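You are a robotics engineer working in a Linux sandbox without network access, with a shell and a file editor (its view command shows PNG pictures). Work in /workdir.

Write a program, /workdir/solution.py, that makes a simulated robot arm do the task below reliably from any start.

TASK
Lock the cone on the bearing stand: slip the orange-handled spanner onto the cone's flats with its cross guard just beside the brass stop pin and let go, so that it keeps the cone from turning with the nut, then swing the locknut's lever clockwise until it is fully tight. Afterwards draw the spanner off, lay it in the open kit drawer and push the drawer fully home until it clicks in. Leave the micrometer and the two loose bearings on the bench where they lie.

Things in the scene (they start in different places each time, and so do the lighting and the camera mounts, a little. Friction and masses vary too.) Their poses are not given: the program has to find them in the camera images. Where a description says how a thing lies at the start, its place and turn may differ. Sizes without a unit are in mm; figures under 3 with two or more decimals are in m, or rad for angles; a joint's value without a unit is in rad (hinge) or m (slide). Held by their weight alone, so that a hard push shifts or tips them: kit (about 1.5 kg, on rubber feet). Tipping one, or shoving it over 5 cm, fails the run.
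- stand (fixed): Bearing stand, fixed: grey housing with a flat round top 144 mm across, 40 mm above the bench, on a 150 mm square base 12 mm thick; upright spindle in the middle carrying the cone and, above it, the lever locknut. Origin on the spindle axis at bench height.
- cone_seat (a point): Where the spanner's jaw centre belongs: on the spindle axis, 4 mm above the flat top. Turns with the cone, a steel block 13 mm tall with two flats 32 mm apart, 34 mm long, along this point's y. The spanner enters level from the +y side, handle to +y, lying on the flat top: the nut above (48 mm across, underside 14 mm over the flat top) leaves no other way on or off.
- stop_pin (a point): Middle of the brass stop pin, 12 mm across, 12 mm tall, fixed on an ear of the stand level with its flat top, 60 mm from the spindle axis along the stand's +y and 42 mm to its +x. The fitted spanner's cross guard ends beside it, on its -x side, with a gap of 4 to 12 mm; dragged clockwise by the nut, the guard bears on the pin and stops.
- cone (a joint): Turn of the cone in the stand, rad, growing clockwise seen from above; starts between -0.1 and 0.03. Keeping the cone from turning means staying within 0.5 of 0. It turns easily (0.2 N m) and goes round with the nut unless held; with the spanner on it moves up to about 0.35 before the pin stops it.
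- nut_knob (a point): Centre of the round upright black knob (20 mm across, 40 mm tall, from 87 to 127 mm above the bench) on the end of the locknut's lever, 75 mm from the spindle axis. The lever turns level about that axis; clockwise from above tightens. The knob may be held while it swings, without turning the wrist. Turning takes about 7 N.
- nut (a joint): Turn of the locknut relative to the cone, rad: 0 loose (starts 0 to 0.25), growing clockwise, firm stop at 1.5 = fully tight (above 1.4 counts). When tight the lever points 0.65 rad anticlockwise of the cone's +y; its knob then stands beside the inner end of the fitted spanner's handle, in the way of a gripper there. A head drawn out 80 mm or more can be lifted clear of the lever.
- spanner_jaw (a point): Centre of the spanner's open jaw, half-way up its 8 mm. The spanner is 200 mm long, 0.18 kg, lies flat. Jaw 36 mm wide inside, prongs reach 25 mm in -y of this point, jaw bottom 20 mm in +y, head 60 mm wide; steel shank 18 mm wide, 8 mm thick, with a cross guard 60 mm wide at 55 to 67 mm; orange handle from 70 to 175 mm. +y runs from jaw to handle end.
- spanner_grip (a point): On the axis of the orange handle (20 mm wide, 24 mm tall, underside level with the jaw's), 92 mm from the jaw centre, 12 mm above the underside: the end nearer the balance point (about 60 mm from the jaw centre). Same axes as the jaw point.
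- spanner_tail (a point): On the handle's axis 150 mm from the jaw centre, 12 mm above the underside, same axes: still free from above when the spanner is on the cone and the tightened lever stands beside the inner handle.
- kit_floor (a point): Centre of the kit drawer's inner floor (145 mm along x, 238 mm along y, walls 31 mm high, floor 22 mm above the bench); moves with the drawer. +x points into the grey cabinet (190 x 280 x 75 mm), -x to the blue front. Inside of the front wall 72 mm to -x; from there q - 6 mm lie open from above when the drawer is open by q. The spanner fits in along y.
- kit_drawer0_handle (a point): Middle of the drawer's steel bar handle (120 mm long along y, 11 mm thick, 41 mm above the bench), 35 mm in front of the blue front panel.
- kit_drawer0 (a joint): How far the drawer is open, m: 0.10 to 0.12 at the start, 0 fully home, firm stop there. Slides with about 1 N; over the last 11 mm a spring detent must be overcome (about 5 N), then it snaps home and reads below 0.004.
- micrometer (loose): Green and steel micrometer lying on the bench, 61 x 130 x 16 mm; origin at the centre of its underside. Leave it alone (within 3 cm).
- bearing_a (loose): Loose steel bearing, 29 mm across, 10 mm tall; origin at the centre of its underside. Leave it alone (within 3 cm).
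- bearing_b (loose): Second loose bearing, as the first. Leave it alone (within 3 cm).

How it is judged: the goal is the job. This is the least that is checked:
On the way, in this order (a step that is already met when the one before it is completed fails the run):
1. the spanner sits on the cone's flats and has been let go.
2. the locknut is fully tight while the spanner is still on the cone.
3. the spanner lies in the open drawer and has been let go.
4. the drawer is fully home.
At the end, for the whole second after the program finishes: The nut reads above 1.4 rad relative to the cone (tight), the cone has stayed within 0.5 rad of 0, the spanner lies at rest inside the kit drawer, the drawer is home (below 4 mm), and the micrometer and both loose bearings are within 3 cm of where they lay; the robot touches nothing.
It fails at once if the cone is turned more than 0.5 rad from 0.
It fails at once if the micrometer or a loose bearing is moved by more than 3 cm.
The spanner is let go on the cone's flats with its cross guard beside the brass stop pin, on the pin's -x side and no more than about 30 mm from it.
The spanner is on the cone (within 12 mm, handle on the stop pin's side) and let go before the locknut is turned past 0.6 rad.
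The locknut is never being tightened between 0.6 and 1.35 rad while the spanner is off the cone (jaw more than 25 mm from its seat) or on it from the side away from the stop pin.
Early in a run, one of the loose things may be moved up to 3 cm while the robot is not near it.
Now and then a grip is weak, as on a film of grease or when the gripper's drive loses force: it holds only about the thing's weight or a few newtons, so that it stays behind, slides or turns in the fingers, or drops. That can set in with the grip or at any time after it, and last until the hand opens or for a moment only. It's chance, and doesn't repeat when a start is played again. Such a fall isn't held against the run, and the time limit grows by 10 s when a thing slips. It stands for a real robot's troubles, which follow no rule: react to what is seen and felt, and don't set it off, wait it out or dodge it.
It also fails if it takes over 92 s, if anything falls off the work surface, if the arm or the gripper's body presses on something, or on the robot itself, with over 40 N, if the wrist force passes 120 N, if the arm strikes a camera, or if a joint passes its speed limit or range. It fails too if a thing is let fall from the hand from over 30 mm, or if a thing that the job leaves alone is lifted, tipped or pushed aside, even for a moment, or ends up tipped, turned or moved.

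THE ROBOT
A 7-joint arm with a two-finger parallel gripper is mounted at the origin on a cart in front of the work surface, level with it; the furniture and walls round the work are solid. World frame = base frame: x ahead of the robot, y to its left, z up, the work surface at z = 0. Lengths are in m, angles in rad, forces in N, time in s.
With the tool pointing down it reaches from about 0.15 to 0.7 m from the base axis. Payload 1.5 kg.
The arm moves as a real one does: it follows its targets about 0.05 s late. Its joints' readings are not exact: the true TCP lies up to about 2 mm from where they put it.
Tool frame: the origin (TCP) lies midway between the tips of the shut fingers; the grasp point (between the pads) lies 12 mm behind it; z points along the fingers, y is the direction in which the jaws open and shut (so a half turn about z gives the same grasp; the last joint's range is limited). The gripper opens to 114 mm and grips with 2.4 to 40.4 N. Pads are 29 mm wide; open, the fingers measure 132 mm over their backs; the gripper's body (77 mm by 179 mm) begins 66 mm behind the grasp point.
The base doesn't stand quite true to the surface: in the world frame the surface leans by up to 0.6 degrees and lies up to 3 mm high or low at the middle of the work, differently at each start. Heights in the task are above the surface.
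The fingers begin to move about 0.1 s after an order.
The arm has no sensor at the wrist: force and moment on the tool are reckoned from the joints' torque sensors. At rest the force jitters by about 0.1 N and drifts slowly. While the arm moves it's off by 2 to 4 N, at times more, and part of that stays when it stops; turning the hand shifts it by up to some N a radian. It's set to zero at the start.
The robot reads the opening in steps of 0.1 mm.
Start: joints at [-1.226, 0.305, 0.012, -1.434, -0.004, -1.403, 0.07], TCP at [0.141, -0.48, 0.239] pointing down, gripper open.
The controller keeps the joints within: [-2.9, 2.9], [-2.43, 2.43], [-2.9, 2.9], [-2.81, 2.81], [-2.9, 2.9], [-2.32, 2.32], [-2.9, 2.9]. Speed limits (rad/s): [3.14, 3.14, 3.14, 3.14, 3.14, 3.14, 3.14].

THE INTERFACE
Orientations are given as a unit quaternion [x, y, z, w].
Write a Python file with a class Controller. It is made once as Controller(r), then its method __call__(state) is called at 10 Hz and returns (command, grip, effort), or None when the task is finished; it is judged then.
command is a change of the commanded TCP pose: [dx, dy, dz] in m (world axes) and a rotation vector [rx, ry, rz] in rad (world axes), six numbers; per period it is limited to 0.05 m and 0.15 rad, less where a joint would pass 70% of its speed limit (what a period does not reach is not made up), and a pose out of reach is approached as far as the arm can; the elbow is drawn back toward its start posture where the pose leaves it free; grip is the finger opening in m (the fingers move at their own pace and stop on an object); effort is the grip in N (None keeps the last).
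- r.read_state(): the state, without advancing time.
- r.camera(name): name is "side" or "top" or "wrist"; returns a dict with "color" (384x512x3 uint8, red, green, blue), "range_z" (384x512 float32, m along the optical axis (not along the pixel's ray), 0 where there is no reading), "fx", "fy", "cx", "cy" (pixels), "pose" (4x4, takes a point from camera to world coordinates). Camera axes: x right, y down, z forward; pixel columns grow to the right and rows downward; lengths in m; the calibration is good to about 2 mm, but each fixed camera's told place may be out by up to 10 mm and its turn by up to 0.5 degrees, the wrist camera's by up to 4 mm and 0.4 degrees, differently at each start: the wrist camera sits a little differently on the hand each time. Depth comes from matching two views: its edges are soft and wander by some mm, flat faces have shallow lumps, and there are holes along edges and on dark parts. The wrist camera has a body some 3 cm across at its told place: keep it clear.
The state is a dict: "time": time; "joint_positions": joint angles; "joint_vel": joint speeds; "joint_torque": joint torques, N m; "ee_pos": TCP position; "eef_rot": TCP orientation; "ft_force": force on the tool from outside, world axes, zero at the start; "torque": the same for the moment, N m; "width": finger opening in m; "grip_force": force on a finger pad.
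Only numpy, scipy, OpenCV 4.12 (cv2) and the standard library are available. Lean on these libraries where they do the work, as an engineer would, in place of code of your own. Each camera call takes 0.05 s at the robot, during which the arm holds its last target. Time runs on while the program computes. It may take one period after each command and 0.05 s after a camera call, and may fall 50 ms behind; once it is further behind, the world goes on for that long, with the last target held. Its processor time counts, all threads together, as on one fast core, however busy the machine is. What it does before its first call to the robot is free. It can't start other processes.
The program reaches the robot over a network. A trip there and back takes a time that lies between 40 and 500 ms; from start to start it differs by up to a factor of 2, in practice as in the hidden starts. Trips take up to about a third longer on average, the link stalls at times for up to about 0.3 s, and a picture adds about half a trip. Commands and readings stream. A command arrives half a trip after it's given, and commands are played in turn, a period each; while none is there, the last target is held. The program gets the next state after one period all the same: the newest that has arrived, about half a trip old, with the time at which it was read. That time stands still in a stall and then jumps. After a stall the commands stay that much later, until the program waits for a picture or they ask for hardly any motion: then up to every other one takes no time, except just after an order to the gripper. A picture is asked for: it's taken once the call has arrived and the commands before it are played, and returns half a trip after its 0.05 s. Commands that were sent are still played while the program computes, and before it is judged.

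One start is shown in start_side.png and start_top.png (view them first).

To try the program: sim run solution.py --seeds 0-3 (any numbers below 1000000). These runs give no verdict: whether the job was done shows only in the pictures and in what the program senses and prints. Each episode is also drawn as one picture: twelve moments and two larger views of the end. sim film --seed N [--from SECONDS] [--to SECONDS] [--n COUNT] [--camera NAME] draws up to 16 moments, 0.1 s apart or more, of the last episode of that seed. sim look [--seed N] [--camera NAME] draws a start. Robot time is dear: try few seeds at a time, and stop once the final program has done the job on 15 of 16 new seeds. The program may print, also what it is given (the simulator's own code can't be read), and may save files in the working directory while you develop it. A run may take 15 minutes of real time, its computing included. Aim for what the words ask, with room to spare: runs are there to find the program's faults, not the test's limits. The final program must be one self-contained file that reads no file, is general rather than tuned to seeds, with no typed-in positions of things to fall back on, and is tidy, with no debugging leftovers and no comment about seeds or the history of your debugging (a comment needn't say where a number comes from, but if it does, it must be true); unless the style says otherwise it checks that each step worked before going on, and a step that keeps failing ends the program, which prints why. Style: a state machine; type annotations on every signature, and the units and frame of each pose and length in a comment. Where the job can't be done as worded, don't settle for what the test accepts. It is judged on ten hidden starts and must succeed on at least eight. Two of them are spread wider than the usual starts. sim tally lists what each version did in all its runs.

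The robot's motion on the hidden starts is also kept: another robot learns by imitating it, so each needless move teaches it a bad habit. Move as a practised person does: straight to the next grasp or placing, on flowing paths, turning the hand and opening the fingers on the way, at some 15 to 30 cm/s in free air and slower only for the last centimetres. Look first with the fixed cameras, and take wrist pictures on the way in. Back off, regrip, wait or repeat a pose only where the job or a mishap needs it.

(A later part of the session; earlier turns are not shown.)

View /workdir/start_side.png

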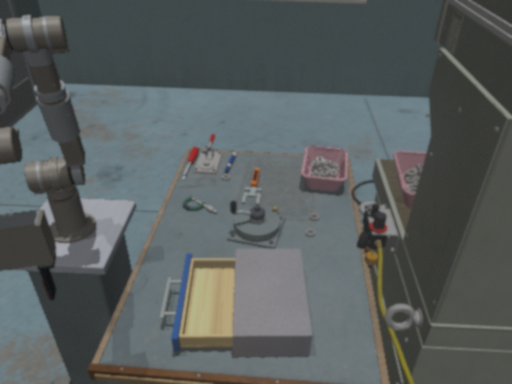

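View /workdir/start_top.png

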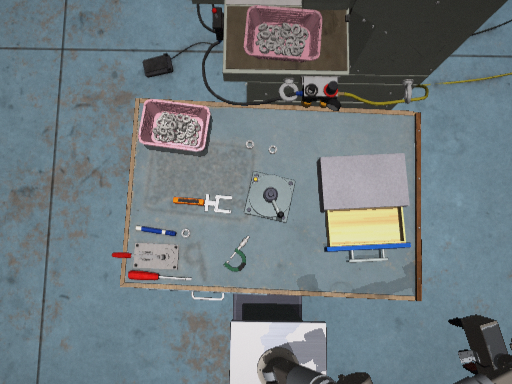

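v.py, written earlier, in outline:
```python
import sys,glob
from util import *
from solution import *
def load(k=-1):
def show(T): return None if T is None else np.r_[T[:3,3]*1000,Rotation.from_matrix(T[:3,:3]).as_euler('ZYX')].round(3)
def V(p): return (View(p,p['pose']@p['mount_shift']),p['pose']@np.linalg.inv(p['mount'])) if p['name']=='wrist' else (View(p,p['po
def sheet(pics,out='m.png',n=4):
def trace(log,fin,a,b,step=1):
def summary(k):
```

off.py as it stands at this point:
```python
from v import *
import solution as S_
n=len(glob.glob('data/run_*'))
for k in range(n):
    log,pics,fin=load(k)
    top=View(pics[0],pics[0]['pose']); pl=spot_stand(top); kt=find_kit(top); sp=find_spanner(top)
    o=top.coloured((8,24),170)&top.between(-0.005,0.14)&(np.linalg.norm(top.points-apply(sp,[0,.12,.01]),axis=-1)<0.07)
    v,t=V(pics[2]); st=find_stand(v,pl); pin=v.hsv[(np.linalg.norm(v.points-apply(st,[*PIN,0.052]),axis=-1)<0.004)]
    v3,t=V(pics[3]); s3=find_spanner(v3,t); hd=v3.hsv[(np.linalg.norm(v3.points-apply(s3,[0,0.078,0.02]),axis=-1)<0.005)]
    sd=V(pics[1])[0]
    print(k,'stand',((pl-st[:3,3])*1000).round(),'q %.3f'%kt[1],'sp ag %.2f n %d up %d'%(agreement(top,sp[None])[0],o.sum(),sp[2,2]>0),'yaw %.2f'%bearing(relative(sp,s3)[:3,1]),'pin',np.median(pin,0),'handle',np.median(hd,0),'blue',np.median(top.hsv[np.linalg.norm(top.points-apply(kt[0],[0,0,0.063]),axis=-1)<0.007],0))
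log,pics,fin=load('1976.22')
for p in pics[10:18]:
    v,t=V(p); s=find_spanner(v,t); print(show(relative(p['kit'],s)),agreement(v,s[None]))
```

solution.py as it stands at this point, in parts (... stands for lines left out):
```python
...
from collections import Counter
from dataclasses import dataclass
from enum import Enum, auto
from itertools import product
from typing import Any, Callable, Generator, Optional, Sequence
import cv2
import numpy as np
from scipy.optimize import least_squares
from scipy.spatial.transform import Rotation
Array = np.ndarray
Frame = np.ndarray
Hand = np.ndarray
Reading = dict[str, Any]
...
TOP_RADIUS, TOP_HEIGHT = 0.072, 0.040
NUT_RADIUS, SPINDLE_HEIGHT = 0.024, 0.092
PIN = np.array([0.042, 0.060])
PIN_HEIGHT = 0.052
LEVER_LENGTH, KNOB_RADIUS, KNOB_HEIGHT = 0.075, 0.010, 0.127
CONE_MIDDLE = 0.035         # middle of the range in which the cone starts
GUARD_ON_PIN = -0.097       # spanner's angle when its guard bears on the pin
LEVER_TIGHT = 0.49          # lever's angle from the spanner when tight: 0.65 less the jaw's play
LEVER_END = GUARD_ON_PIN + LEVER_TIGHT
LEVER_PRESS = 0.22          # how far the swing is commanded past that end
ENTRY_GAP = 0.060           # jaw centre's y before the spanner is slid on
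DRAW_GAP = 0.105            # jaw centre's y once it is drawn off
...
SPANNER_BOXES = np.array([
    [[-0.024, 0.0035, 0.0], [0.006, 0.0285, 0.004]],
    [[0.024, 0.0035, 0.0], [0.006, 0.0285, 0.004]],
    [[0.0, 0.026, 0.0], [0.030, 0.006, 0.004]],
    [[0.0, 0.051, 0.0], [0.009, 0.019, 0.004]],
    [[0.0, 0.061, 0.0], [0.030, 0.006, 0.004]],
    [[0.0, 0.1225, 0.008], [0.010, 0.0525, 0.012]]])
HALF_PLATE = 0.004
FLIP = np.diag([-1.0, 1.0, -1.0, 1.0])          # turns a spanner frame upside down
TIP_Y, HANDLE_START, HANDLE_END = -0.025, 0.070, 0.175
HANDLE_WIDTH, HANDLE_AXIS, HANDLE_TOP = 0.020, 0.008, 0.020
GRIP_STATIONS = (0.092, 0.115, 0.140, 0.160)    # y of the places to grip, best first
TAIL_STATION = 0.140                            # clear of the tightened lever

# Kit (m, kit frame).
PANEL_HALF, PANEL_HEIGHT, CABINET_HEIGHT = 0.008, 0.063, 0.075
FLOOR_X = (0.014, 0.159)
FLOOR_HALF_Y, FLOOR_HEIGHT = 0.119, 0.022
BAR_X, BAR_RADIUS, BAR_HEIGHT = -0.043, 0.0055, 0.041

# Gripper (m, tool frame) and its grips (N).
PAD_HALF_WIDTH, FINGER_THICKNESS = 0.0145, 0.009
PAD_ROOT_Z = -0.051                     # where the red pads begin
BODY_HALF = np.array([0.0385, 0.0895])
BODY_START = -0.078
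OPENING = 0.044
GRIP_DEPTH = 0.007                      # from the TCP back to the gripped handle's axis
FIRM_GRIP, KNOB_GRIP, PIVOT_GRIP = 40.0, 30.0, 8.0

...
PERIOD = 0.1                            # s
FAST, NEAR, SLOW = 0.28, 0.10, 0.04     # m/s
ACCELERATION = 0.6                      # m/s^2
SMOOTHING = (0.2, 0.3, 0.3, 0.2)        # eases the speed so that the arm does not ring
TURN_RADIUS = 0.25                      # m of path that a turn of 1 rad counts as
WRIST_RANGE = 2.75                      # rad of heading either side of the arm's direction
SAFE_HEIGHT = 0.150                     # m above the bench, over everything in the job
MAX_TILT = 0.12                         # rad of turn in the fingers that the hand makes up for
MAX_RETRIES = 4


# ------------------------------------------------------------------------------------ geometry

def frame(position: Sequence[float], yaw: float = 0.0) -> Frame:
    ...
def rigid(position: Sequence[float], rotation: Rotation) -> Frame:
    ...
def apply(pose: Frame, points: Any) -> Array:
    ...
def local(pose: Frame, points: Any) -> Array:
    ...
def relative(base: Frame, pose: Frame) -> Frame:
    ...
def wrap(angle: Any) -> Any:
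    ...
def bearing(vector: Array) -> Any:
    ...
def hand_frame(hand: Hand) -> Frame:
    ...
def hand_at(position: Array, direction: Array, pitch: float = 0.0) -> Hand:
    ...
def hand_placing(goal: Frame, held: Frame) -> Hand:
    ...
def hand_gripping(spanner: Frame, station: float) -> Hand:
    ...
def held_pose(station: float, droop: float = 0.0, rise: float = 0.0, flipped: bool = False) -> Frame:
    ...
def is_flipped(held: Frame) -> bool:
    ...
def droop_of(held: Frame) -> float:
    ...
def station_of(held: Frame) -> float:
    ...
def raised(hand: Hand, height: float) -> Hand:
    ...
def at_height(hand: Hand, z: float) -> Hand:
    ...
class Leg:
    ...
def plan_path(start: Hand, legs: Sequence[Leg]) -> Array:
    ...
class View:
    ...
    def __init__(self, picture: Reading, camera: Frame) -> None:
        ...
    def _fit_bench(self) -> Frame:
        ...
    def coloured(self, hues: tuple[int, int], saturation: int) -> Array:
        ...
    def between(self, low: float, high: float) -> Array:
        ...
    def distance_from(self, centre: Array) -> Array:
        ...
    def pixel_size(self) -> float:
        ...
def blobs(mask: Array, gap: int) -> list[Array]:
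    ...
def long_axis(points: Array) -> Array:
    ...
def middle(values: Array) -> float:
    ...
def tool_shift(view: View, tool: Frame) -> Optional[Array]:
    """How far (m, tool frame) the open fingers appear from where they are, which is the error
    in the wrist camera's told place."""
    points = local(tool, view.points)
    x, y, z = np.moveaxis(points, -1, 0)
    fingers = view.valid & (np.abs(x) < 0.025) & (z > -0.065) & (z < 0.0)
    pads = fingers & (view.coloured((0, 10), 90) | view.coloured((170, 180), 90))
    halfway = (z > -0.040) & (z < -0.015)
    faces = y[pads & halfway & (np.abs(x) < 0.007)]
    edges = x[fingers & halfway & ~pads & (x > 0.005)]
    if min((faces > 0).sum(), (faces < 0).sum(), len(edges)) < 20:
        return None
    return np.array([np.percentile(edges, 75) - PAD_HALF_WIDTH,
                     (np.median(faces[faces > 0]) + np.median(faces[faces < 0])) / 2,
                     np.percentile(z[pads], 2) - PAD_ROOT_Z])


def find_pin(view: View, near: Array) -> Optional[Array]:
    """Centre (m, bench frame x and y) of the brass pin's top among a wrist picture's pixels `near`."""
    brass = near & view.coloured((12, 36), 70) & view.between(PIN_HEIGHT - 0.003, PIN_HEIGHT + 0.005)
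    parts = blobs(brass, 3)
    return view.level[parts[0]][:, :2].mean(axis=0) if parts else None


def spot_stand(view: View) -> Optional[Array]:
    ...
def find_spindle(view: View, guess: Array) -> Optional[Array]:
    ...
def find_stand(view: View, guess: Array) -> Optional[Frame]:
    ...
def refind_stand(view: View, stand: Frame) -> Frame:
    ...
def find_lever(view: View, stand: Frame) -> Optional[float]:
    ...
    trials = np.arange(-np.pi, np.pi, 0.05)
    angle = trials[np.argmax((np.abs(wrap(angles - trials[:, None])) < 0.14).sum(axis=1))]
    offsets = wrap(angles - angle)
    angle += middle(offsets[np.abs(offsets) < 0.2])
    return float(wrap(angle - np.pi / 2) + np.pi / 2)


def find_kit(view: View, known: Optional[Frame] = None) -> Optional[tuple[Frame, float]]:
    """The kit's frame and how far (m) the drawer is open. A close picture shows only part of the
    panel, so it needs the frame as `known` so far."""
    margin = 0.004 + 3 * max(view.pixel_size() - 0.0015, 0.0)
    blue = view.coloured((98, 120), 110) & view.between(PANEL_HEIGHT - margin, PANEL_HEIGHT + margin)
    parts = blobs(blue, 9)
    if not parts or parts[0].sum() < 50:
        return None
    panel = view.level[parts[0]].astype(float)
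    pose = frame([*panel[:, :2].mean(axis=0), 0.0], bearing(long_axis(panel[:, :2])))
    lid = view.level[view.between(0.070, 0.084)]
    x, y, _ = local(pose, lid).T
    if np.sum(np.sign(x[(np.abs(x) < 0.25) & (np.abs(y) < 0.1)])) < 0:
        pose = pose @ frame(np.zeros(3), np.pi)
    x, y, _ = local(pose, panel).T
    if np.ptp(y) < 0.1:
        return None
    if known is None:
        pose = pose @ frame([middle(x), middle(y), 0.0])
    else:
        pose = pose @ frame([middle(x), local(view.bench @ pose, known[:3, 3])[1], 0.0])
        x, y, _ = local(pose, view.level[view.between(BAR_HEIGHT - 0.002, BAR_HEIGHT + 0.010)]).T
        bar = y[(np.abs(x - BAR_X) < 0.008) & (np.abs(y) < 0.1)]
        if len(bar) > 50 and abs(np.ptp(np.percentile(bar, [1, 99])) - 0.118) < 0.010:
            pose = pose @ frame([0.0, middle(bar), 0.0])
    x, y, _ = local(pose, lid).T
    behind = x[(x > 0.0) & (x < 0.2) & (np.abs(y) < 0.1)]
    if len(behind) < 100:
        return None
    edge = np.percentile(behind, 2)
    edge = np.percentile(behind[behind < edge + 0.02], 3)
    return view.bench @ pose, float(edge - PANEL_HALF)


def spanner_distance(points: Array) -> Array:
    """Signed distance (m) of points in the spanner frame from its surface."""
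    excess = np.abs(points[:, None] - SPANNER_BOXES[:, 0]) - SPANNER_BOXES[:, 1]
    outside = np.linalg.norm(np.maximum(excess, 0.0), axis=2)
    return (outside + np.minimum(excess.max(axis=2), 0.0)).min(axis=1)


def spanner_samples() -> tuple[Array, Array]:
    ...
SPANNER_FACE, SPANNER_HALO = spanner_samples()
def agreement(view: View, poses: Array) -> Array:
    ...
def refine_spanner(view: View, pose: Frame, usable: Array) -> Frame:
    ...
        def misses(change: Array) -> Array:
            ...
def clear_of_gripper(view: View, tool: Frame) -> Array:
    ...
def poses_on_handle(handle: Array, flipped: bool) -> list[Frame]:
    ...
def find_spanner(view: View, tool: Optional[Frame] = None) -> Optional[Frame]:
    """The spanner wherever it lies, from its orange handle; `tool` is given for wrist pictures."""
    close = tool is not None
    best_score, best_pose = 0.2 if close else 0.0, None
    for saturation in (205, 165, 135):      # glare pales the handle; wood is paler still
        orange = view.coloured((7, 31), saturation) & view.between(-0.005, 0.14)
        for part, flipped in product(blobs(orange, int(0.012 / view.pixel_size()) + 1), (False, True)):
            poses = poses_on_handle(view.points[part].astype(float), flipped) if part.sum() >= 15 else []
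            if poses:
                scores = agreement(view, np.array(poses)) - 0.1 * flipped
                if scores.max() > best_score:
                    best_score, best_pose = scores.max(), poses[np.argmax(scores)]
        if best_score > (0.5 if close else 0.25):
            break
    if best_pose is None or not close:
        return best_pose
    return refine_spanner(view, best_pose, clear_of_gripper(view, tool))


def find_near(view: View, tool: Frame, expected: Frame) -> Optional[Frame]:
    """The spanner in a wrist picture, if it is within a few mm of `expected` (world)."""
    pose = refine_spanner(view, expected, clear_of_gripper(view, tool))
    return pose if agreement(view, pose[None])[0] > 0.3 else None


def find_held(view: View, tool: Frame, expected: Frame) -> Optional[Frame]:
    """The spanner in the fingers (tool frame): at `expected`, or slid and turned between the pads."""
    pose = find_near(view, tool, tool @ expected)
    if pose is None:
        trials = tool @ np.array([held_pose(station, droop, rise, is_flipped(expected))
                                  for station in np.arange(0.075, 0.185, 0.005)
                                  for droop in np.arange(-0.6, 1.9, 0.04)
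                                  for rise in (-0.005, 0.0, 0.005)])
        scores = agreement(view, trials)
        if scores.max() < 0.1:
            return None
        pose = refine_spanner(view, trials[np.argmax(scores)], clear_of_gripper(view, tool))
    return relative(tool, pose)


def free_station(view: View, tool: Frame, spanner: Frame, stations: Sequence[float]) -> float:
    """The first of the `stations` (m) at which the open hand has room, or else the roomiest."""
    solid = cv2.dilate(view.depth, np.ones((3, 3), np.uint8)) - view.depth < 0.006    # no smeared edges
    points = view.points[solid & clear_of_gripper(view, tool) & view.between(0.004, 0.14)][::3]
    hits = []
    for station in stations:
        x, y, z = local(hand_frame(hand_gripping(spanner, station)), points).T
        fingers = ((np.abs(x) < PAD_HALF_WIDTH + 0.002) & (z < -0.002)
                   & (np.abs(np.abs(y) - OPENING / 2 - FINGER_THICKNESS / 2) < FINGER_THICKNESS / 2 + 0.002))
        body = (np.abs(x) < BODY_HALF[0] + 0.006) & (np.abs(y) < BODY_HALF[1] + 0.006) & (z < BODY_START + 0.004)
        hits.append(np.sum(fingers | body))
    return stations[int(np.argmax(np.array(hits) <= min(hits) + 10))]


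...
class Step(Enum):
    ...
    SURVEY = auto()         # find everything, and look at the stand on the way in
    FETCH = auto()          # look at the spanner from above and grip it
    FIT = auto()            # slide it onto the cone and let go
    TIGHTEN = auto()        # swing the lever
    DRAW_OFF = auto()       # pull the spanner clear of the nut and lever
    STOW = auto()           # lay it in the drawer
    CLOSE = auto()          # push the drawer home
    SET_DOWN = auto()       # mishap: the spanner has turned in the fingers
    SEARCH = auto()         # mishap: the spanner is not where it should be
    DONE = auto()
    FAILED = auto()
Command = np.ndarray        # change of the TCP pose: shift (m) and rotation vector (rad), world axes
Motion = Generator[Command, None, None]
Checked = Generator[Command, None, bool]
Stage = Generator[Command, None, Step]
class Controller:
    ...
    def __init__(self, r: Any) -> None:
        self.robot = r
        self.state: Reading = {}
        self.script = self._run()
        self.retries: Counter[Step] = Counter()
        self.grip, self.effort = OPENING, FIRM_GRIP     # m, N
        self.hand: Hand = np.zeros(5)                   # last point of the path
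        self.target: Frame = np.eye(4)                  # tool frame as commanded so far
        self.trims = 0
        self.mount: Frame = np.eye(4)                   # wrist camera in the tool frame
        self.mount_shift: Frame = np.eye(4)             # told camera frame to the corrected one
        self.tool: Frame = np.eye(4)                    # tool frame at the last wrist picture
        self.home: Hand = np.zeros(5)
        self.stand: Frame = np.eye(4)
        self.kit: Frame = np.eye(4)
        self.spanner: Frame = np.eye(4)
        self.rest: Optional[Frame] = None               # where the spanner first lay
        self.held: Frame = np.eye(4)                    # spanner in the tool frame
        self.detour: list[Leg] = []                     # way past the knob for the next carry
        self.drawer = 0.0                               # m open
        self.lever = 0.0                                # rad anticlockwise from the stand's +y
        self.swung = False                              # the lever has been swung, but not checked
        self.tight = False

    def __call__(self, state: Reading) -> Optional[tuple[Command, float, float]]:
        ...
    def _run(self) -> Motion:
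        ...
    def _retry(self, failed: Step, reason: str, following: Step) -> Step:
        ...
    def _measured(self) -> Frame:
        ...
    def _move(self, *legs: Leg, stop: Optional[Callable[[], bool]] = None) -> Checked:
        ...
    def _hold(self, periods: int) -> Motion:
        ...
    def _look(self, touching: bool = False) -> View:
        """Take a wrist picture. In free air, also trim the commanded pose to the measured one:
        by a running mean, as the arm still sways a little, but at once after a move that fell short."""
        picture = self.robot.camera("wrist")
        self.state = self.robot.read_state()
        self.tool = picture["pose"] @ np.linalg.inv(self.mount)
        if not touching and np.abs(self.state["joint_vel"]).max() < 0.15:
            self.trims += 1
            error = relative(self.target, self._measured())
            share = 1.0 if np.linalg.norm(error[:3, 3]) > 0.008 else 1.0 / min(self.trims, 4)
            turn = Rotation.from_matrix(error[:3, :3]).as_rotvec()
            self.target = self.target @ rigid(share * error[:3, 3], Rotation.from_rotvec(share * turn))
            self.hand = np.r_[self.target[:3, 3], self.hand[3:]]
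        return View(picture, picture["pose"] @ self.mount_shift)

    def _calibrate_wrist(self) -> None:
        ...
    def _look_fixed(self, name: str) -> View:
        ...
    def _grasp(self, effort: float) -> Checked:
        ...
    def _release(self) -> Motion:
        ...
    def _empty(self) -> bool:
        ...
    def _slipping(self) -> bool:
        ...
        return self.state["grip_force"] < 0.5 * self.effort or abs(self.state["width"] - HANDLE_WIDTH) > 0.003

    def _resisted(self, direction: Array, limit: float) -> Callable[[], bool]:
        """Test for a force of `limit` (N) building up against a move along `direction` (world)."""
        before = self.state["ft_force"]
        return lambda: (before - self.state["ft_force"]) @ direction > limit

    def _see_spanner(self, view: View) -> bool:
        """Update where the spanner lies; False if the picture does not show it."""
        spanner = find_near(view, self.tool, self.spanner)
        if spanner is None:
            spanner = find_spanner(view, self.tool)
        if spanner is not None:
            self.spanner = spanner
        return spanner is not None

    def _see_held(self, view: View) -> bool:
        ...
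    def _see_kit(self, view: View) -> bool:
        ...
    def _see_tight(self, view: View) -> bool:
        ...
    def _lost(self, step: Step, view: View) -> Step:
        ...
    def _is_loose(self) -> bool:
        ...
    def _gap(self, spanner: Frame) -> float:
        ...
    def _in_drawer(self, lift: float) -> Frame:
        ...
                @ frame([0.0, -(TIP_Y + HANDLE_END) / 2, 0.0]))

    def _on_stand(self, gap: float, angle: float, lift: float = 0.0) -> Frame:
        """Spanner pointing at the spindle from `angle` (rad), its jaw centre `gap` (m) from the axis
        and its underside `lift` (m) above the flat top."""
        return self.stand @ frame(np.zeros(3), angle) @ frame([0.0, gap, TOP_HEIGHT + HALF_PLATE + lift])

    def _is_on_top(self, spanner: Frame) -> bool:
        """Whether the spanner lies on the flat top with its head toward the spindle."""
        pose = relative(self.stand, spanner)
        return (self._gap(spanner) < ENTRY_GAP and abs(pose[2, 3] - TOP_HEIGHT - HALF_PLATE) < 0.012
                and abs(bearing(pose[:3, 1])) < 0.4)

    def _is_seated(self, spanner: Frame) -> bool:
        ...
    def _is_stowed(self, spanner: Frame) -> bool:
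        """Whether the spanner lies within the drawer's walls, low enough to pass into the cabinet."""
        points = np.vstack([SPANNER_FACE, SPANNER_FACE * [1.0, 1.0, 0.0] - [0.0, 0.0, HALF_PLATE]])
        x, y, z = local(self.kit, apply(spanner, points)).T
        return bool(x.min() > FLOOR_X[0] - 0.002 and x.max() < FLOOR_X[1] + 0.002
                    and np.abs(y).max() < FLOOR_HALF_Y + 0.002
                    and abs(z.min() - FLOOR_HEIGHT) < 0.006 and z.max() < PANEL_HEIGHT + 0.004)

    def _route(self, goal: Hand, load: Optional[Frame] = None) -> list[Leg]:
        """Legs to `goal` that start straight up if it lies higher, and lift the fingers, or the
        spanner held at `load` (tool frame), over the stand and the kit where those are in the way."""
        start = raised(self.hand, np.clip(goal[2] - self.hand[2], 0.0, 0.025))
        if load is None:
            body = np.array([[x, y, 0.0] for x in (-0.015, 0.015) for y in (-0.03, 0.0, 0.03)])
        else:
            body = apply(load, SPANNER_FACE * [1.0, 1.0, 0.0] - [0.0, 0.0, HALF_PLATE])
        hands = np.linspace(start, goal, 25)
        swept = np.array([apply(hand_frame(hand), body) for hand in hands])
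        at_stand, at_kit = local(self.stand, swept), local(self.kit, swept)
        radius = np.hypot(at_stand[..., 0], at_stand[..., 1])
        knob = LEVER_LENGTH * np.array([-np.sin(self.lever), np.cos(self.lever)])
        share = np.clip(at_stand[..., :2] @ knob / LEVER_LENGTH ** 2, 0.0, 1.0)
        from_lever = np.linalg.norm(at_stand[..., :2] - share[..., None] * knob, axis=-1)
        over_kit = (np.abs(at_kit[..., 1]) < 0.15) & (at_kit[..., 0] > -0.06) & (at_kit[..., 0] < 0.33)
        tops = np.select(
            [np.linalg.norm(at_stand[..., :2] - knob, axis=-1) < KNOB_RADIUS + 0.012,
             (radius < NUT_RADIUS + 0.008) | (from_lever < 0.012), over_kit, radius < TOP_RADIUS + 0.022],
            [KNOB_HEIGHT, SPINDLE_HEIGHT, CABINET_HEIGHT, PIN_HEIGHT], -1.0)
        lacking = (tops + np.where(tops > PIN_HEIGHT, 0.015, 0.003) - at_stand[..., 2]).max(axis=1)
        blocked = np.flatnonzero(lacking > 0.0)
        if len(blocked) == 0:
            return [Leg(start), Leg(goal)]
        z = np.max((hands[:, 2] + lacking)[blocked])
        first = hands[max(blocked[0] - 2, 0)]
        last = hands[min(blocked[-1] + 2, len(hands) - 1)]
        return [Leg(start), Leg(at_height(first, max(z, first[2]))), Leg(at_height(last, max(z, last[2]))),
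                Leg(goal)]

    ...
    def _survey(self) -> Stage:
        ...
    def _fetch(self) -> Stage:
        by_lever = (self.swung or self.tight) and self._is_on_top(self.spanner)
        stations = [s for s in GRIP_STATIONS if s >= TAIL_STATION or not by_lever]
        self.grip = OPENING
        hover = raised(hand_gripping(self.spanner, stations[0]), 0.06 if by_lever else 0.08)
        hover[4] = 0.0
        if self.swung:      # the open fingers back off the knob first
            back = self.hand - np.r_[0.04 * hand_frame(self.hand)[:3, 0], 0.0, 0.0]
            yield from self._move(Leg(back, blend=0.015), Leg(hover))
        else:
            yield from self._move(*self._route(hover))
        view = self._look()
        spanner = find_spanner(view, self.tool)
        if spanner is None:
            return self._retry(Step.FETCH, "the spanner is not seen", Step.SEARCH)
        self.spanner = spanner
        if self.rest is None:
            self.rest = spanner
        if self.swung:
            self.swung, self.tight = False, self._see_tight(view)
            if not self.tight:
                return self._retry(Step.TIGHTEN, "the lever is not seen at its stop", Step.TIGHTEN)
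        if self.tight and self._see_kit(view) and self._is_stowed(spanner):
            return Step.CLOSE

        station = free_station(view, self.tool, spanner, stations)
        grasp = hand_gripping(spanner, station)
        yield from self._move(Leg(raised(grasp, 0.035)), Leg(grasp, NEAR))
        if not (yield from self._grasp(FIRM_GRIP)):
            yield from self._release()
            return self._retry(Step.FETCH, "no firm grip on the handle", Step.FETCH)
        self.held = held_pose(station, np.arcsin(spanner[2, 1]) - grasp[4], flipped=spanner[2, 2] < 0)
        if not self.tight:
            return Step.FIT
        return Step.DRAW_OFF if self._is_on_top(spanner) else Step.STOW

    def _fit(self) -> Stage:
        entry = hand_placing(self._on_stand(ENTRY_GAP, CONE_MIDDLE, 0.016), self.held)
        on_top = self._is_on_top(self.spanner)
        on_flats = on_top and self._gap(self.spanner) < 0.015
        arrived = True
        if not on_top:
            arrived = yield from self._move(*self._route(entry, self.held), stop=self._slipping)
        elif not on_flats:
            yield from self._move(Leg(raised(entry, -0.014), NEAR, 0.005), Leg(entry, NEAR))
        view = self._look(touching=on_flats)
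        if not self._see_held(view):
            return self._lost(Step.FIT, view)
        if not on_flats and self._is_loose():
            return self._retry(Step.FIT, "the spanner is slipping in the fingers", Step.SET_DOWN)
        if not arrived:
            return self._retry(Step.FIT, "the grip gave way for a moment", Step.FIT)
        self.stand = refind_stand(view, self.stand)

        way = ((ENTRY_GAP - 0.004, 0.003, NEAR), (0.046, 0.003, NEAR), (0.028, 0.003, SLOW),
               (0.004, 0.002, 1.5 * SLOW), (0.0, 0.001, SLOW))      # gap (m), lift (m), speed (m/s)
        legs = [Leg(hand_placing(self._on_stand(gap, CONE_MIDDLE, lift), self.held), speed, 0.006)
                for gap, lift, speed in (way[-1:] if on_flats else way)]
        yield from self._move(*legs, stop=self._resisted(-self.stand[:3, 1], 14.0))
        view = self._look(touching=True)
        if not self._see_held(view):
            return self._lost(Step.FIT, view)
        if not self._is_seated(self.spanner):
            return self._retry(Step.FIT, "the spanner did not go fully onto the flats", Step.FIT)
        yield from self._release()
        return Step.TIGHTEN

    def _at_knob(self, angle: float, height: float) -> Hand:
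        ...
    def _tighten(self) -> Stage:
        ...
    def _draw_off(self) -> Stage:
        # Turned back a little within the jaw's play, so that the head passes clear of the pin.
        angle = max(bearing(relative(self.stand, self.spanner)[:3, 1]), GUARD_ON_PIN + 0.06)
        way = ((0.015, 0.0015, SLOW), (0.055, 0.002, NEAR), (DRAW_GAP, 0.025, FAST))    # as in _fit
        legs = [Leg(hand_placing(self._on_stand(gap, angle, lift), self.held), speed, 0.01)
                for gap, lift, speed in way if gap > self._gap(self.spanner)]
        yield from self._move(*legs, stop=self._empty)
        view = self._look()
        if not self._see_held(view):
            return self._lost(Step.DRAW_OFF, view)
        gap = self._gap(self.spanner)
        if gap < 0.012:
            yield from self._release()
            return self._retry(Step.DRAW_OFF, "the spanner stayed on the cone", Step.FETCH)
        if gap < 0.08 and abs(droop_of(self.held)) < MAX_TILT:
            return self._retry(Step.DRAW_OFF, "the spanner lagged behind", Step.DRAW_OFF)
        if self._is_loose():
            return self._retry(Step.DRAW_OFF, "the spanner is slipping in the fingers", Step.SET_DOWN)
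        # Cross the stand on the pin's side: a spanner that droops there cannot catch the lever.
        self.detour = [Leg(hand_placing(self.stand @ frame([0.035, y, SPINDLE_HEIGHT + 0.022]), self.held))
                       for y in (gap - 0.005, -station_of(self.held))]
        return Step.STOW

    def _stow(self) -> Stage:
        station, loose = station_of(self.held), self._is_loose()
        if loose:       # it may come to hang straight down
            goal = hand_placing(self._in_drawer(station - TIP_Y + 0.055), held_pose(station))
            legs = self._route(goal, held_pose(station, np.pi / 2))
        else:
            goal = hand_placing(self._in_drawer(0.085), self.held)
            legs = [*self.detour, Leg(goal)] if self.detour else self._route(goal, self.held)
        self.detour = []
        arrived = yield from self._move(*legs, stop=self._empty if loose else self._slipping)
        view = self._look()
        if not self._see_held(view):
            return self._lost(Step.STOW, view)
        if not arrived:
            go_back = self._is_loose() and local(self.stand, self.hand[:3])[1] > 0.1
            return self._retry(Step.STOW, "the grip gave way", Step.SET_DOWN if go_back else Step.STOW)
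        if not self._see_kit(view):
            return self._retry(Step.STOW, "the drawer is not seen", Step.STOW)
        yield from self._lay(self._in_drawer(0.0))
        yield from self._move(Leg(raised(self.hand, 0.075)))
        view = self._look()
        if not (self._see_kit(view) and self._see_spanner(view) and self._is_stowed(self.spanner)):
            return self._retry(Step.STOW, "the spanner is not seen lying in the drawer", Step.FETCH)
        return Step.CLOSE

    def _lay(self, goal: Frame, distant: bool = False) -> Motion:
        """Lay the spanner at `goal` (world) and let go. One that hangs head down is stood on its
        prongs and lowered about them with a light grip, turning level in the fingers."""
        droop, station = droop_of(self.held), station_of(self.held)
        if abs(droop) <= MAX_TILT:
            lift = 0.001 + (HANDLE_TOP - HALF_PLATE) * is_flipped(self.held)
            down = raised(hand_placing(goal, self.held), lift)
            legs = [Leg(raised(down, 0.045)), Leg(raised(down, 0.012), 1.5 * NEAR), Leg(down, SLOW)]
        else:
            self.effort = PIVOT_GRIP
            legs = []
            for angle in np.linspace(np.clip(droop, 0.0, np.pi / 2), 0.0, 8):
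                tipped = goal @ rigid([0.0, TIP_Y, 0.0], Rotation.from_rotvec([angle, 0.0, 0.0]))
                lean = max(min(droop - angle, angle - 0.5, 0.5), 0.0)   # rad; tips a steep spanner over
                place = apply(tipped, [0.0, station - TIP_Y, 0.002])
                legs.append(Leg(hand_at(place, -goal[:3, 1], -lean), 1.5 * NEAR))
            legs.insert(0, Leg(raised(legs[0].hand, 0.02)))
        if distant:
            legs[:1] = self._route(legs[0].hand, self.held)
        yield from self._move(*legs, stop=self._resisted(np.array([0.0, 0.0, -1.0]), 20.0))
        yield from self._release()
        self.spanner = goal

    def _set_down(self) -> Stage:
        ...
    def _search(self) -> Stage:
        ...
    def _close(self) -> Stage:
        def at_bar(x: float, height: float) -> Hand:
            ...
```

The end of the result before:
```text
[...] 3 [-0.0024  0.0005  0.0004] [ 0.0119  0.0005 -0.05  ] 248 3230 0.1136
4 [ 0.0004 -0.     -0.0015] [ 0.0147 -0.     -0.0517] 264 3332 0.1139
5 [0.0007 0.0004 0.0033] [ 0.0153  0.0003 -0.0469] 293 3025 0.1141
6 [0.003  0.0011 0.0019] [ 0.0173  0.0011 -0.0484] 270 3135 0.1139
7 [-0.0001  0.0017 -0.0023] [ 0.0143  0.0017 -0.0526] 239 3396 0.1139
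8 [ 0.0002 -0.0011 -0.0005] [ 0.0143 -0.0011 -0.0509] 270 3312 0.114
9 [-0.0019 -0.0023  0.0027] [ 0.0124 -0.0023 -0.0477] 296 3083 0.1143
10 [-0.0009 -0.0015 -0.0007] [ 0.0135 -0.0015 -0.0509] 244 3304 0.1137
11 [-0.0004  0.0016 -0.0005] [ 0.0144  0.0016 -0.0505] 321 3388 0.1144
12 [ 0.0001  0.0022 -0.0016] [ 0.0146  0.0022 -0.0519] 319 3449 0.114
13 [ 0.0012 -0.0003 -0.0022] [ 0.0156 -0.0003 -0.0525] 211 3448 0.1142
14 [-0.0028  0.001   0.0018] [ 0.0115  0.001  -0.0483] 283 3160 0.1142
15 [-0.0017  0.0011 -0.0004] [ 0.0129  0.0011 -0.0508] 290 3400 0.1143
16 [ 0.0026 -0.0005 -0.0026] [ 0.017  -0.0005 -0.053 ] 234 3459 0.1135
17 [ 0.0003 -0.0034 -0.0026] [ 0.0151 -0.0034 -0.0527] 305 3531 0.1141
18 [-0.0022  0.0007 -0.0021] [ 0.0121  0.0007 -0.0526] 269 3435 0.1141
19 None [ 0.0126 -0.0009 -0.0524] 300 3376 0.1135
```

```bash
cd /workdir; python - <<'E'
s=open('solution.py').read()
def rep(a,b):
    global s
    assert s.count(a)==1,a
    s=s.replace(a,b)
def between(a,b,new):
    global s
    i=s.index(a); j=s.index(b,i); s=s[:i]+new+s[j:]
rep("PAD_ROOT_Z = -0.051                     # where the red pads begin","PAD_ROOT_Z = -0.0505                    # where the pads begin")
between("    points = local(tool, view.points)\n","def find_pin(",'''    x, y, z = local(tool, view.points[view.valid]).T
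    fingers = (np.abs(x) < 0.025) & (z > -0.068) & (z < 0.0)
    halfway = fingers & (z > -0.040) & (z < -0.015)
    faces = y[halfway & (np.abs(x) < 0.007)]
    if min(np.sum(faces > 0), np.sum(faces < 0)) < 20:
        return None
    left, right = np.median(faces[faces < 0]), np.median(faces[faces > 0])
    behind = np.abs(y - (left + right) / 2) - (right - left) / 2        # depth behind a pad's face
    edges = x[halfway & (behind > 0.003) & (behind < 0.008) & (x > 0.005)]
    if len(edges) < 20:
        return None
    root = np.percentile(z[fingers & (np.abs(behind) < 0.001)], 3)
    return np.array([np.median(edges) - PAD_HALF_WIDTH, (left + right) / 2, root - PAD_ROOT_Z])


''')
between("def find_kit(","def spanner_distance(",'''def find_kit(view: View, known: Optional[Frame] = None) -> Optional[tuple[Frame, float]]:
    """The kit's frame and how far (m) the drawer is open. Where the picture cuts off the panel,
    the place along it is kept from the frame as `known` so far."""
    margin = 0.004 + 3 * max(view.pixel_size() - 0.0015, 0.0)       # depth is noisier from afar
    blue = view.coloured((98, 120), 110)
    panels = blobs(blue & view.between(PANEL_HEIGHT - margin, PANEL_HEIGHT + margin), 15)
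    if not panels or panels[0].sum() < 50:
        return None
    panel = view.level[panels[0]].astype(float)
    pose = frame([*panel[:, :2].mean(axis=0), 0.0], bearing(long_axis(panel[:, :2])))
    x, y, _ = local(pose, panel).T
    length = np.ptp(np.percentile(y, [1, 99]))
    if length > PANEL_LENGTH - 0.025:
        pose = pose @ frame([middle(x), middle(y), 0.0])
    elif length > 0.1 and known is not None:
        pose = pose @ frame([middle(x), local(view.bench @ pose, known[:3, 3])[1], 0.0])
    else:
        return None
    lids = blobs(view.between(CABINET_HEIGHT - margin, CABINET_HEIGHT + margin) & ~blue
                 & (view.distance_from(pose[:2, 3]) < 0.22), 1)
    if not lids or lids[0].sum() < 300:
        return None
    lid = view.level[lids[0]]
    if np.median(local(pose, lid)[:, 0]) < 0:
        pose = pose @ frame(np.zeros(3), np.pi)
    x = local(pose, lid)[:, 0]
    edge = np.percentile(x[x < np.percentile(x, 2) + 0.02], 3)
    return view.bench @ pose, float(edge - PANEL_HALF)


''')
rep("PANEL_HALF, PANEL_HEIGHT, CABINET_HEIGHT = 0.008, 0.063, 0.075","PANEL_HALF, PANEL_LENGTH, PANEL_HEIGHT, CABINET_HEIGHT = 0.008, 0.270, 0.063, 0.075")
rep("view.coloured((7, 31), saturation)","view.coloured(ORANGE, saturation)")
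rep("""HALF_PLATE = 0.004
""","""HALF_PLATE = 0.004
ORANGE = (7, 31)                                # the handle's range of OpenCV hues
""")
between("def find_held(","def free_station(",'''def find_held(view: View, tool: Frame, expected: Frame) -> Optional[Frame]:
    """The spanner in the fingers (tool frame): at `expected`, or slid and turned between the pads."""
    pose = find_near(view, tool, tool @ expected)
    if pose is not None:
        return relative(tool, pose)
    handle = local(tool, view.points[view.coloured(ORANGE, 150)]) + [0.0, 0.0, GRIP_DEPTH]
    reach = np.linalg.norm(handle, axis=1)
    if np.sum((np.abs(handle[:, 1]) < 0.009) & (reach < 0.035)) < 30:
        return None
    flipped = is_flipped(expected)
    grid = product(np.arange(0.08, 0.175, 0.005), np.arange(-0.6, 1.9, 0.04), (-0.010, -0.005, 0.0, 0.005))
    trials = tool @ np.array([held_pose(station, droop, rise, flipped) for station, droop, rise in grid])
    scores = agreement(view, trials)
    if scores.max() > 0.35:
        return relative(tool, refine_spanner(view, trials[np.argmax(scores)], clear_of_gripper(view, tool)))
    # Hanging steeply, the head is seen edge-on; the handle's line must do.
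    handle = handle[(np.abs(handle[:, 1]) < 0.015) & (reach < 0.11)]
    axis = long_axis(handle)
    axis *= np.sign(axis[0] + axis[2])
    station = HANDLE_START + np.percentile(handle @ axis, 99)
    return held_pose(station, np.arctan2(axis[2], axis[0]), flipped=flipped)


''')
rep("""        if not touching and np.abs(self.state["joint_vel"]).max() < 0.15:
""","""        settled = np.abs(self.state["joint_vel"]).max() < 0.15 and np.linalg.norm(self.state["ft_force"]) < 9.0
        if settled and not touching:
""")
rep('''    def _see_spanner(''','''    def _carry_watch(self, leash: float) -> Callable[[], bool]:
        """Test for trouble on a carry: the spanner gone or striking something, or its grip giving
        way within `leash` (m) of the start, where it can still be put back."""
        start, before = self.hand[:2], self.state["ft_force"]
        return lambda: (self._empty() or np.linalg.norm(self.state["ft_force"] - before) > 11.0
                        or (self._slipping() and np.linalg.norm(self.hand[:2] - start) < leash))

    def _see_spanner(''')
rep('''    def _route(self, goal: Hand, load: Optional[Frame] = None) -> list[Leg]:
        """Legs to `goal` that start straight up if it lies higher, and lift the fingers, or the
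        spanner held at `load` (tool frame), over the stand and the kit where those are in the way."""
        start = raised(self.hand, np.clip(goal[2] - self.hand[2], 0.0, 0.025))
''','''    def _route(self, goal: Hand, load: Optional[Frame] = None, rise: float = 0.025) -> list[Leg]:
        """Legs to `goal` that start straight up by as much as `rise` (m) if it lies higher, and lift
        the fingers, or the spanner held at `load` (tool frame), over the stand and the kit."""
        start = raised(self.hand, np.clip(goal[2] - self.hand[2], 0.0, rise))
''')
rep("*self._route(entry, self.held), stop=self._slipping)","*self._route(entry, self.held), stop=self._carry_watch(np.inf))")
rep('"the grip gave way for a moment"','"the carry was disturbed"')
rep("""        if self.rest is None:
            self.rest = spanner
""","""        if self.rest is None or self._is_on_bench(spanner):
            self.rest = spanner
""")
rep("# where the spanner first lay","# where the spanner last lay on the bench")
rep('''    def _is_on_top(''','''    def _is_on_bench(self, spanner: Frame) -> bool:
        return spanner[2, 2] > 0.998 and local(self.stand, spanner[:3, 3])[2] < HALF_PLATE + 0.005

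    def _is_on_top(''')
between("        # Cross the stand on the pin's side","        if not self._see_kit(view):\n            return self._retry(Step.STOW",'''        # Cross the stand on the pin's side: a spanner that droops there cannot catch the lever.
        station = station_of(self.held)
        cruise = station - TIP_Y + HANG_CLEARANCE
        self.detour = [Leg(hand_placing(self.stand @ frame([0.035, y, z]), self.held))
                       for y, z in ((gap - 0.005, KNOB_HEIGHT), (0.0, cruise), (-station, cruise))]
        return Step.STOW

    def _stow(self) -> Stage:
        # High enough for the spanner to swing clear if it droops; lower, it could wedge against the kit.
        station = station_of(self.held)
        goal = hand_placing(self._in_drawer(station - TIP_Y + HANG_CLEARANCE - FLOOR_HEIGHT), held_pose(station))
        legs = [*self.detour, Leg(goal)] if self.detour else self._route(goal, held_pose(station, np.pi / 2), np.inf)
        self.detour = []
        start = self.hand
        arrived = yield from self._move(*legs, stop=self._carry_watch(0.0 if self._is_loose() else 0.06))
        view = self._look()
        if not self._see_held(view):
            return self._lost(Step.STOW, view)
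        if not arrived:
            beside_rest = np.linalg.norm(apply(self.rest, [0.0, station, 0.0])[:2] - self.hand[:2]) < 0.07
            go_back = self._is_loose() and (beside_rest or local(self.stand, self.hand[:3])[1] > 0.15)
            return self._retry(Step.STOW, "the carry was disturbed", Step.SET_DOWN if go_back else Step.STOW)
''')
rep("        start = self.hand\n        arrived","        arrived")
rep("MAX_TILT = 0.12 ","HANG_CLEARANCE = 0.055                  # m under a spanner that came to hang on the way to the kit\nMAX_TILT = 0.12 ")
rep("np.clip(droop, 0.0, np.pi / 2)","np.clip(droop, 0.0, 1.9)")
rep("""        if distant:
            legs[:1] = self._route(legs[0].hand, self.held)
        yield from self._move(*legs, stop=self._resisted(np.array([0.0, 0.0, -1.0]), 20.0))
""","""        if np.linalg.norm(legs[0].hand[:2] - self.hand[:2]) < 0.02:        # already there: only down
            legs = [leg for leg in legs[:-1] if leg.hand[2] < self.hand[2]] + legs[-1:]
        elif distant:
            legs[:1] = self._route(legs[0].hand, self.held)
        landed = self._resisted(np.array([0.0, 0.0, -1.0]), 20.0)
        yield from self._move(*legs, stop=lambda: self._empty() or landed())
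""")
rep("""        yield from self._move(Leg(raised(self.hand, 0.075)))
""","""        yield from self._move(Leg(at_height(self.hand, max(self.hand[2], self.kit[2, 3] + PANEL_HEIGHT + 0.04))))
""")
rep('''Lay the spanner at `goal` (world) and let go. One that hangs head down is stood on its
        prongs and lowered about them with a light grip, turning level in the fingers."""''','''Lay the spanner at `goal` (world), which may be `distant`, and let go. One that hangs head
        down is stood on its prongs and lowered about them with a light grip, turning level."""''')
open('solution.py','w').write(s)
E
cat > t2.py <<'E'
from v import *
import time
for key,i in (('2309.40',11),('2302.23',9),('2302.23',10),('1961.13',8),('1971.96',4),('1976.22',9)):
    log,pics,fin=load(key); p=pics[i]; v,t=V(p); t0=time.process_time(); h=find_held(v,t,p['held']); print(key,h is not None and (droop_of(h),station_of(h)),time.process_time()-t0)
for k in range(1,len(glob.glob('data/run_*'))):
    log,pics,fin=load(k); top=V(pics[0])[0]; kt=find_kit(top); o=[show(kt[0])[[0,1,3]],round(kt[1]*1000)]
    for p in pics[9:]:
        if p['name']=='wrist':
            r=find_kit(V(p)[0],p['kit'])
            if r: o.append((*show(relative(p['kit'],r[0]))[:2].round().astype(int).tolist(),round(r[1]*1000,1)))
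    print(k,*o)
E
OMP_NUM_THREADS=1 python t2.py
```

```text
2309.40 (1.0576058100172594, 0.12763960846536193) 0.07403272900000002
2302.23 (0.5075578281287125, 0.13916630654823597) 0.11559650799999999
2302.23 (1.404680376975519, 0.13839524523076724) 0.06265909200000008
1961.13 (0.3231075771263775, 0.13819855772980008) 0.10467161000000003
1971.96 (1.2882367834962716, 0.10831995275979583) 0.07664527900000007
1976.22 False 0.011197684999999957
1 [ 471.292 -289.516   -0.141] 117 (4, 0, 113.6) (0, 0, 113.5) (114, 0, -0.6)
2 [ 360.051 -256.457    0.064] 108 (-1, 0, 105.3) (0, 0, 105.3) (107, 0, -0.5)
3 [ 425.996 -306.121    0.027] 111 (13, 0, 107.0) (0, 0, 107.0) (108, 0, -0.4)
4 [ 360.092 -305.668    0.016] 118 (1, 0, 113.8) (115, 0, -0.5)
5 [ 454.86  -262.625    0.059] 122 (2, 0, 118.8) (0, 0, 118.9) (120, 0, -0.3)
6 [ 426.598 -259.482    0.107] 120 (1, 0, 117.0) (0, 0, 117.2) (119, 0, -0.4)
7 [ 441.679 -273.27     0.118] 121 (1, 0, 115.7) (0, 0, 115.9) (117, 0, -0.2)
8 [ 478.988 -260.948   -0.021] 113 (24, 0, 109.0) (0, 0, 109.2) (110, -1, -0.3)
9 [ 426.433 -303.531    0.056] 118 (-14, 0, 116.1) (0, 0, 115.7) (117, -1, -0.4)
10 [ 484.793 -167.467   -0.096] 119 (0, 0, 115.3) (0, 0, 115.0) (116, 0, -0.3)
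11 [ 372.036 -262.653    0.07 ] 123 (4, 0, 119.4) (0, 0, 119.2) (121, -1, -0.3)
12 [ 467.166 -207.688   -0.039] 117 (14, 0, 115.2) (0, 0, 115.5) (117, -1, -0.4)
13 [ 433.658 -246.234   -0.091] 110 (4, 0, 107.3) (0, 0, 107.4) (109, -1, -0.3)
14 [ 369.539 -268.066   -0.07 ] 105 (5, 0, 101.9) (0, 0, 101.9) (103, -1, -0.3)
15 [ 460.152 -299.161    0.053] 107 (-17, 0, 108.6) (-18, 0, 107.4) (0, 0, 107.2) (0, 0, 107.3) (0, 0, 107.1) (6, 0, 101.9) (0, 0, 102.1) (103, 0, -0.4)
16 [ 416.743 -269.333    0.119] 120 (18, 0, 115.2) (0, 0, 115.2) (116, 0, -0.5)
17 [ 406.971 -285.949    0.105] 105 (3, 0, 99.4) (-16, 0, 115.4) (117, -1, -0.6)
18 [ 416.094 -245.279    0.09 ] 121 (15, 0, 118.4) (15, -8, 118.5) (16, -13, 117.3) (16, 0, 117.2) (1, 0, 116.9) (0, 0, 116.9) (118, -1, -0.5)
19 [ 424.466 -237.059    0.037] 122 (-27, -7, 119.0) (0, 0, 118.0) (8, 0, 109.5)
```

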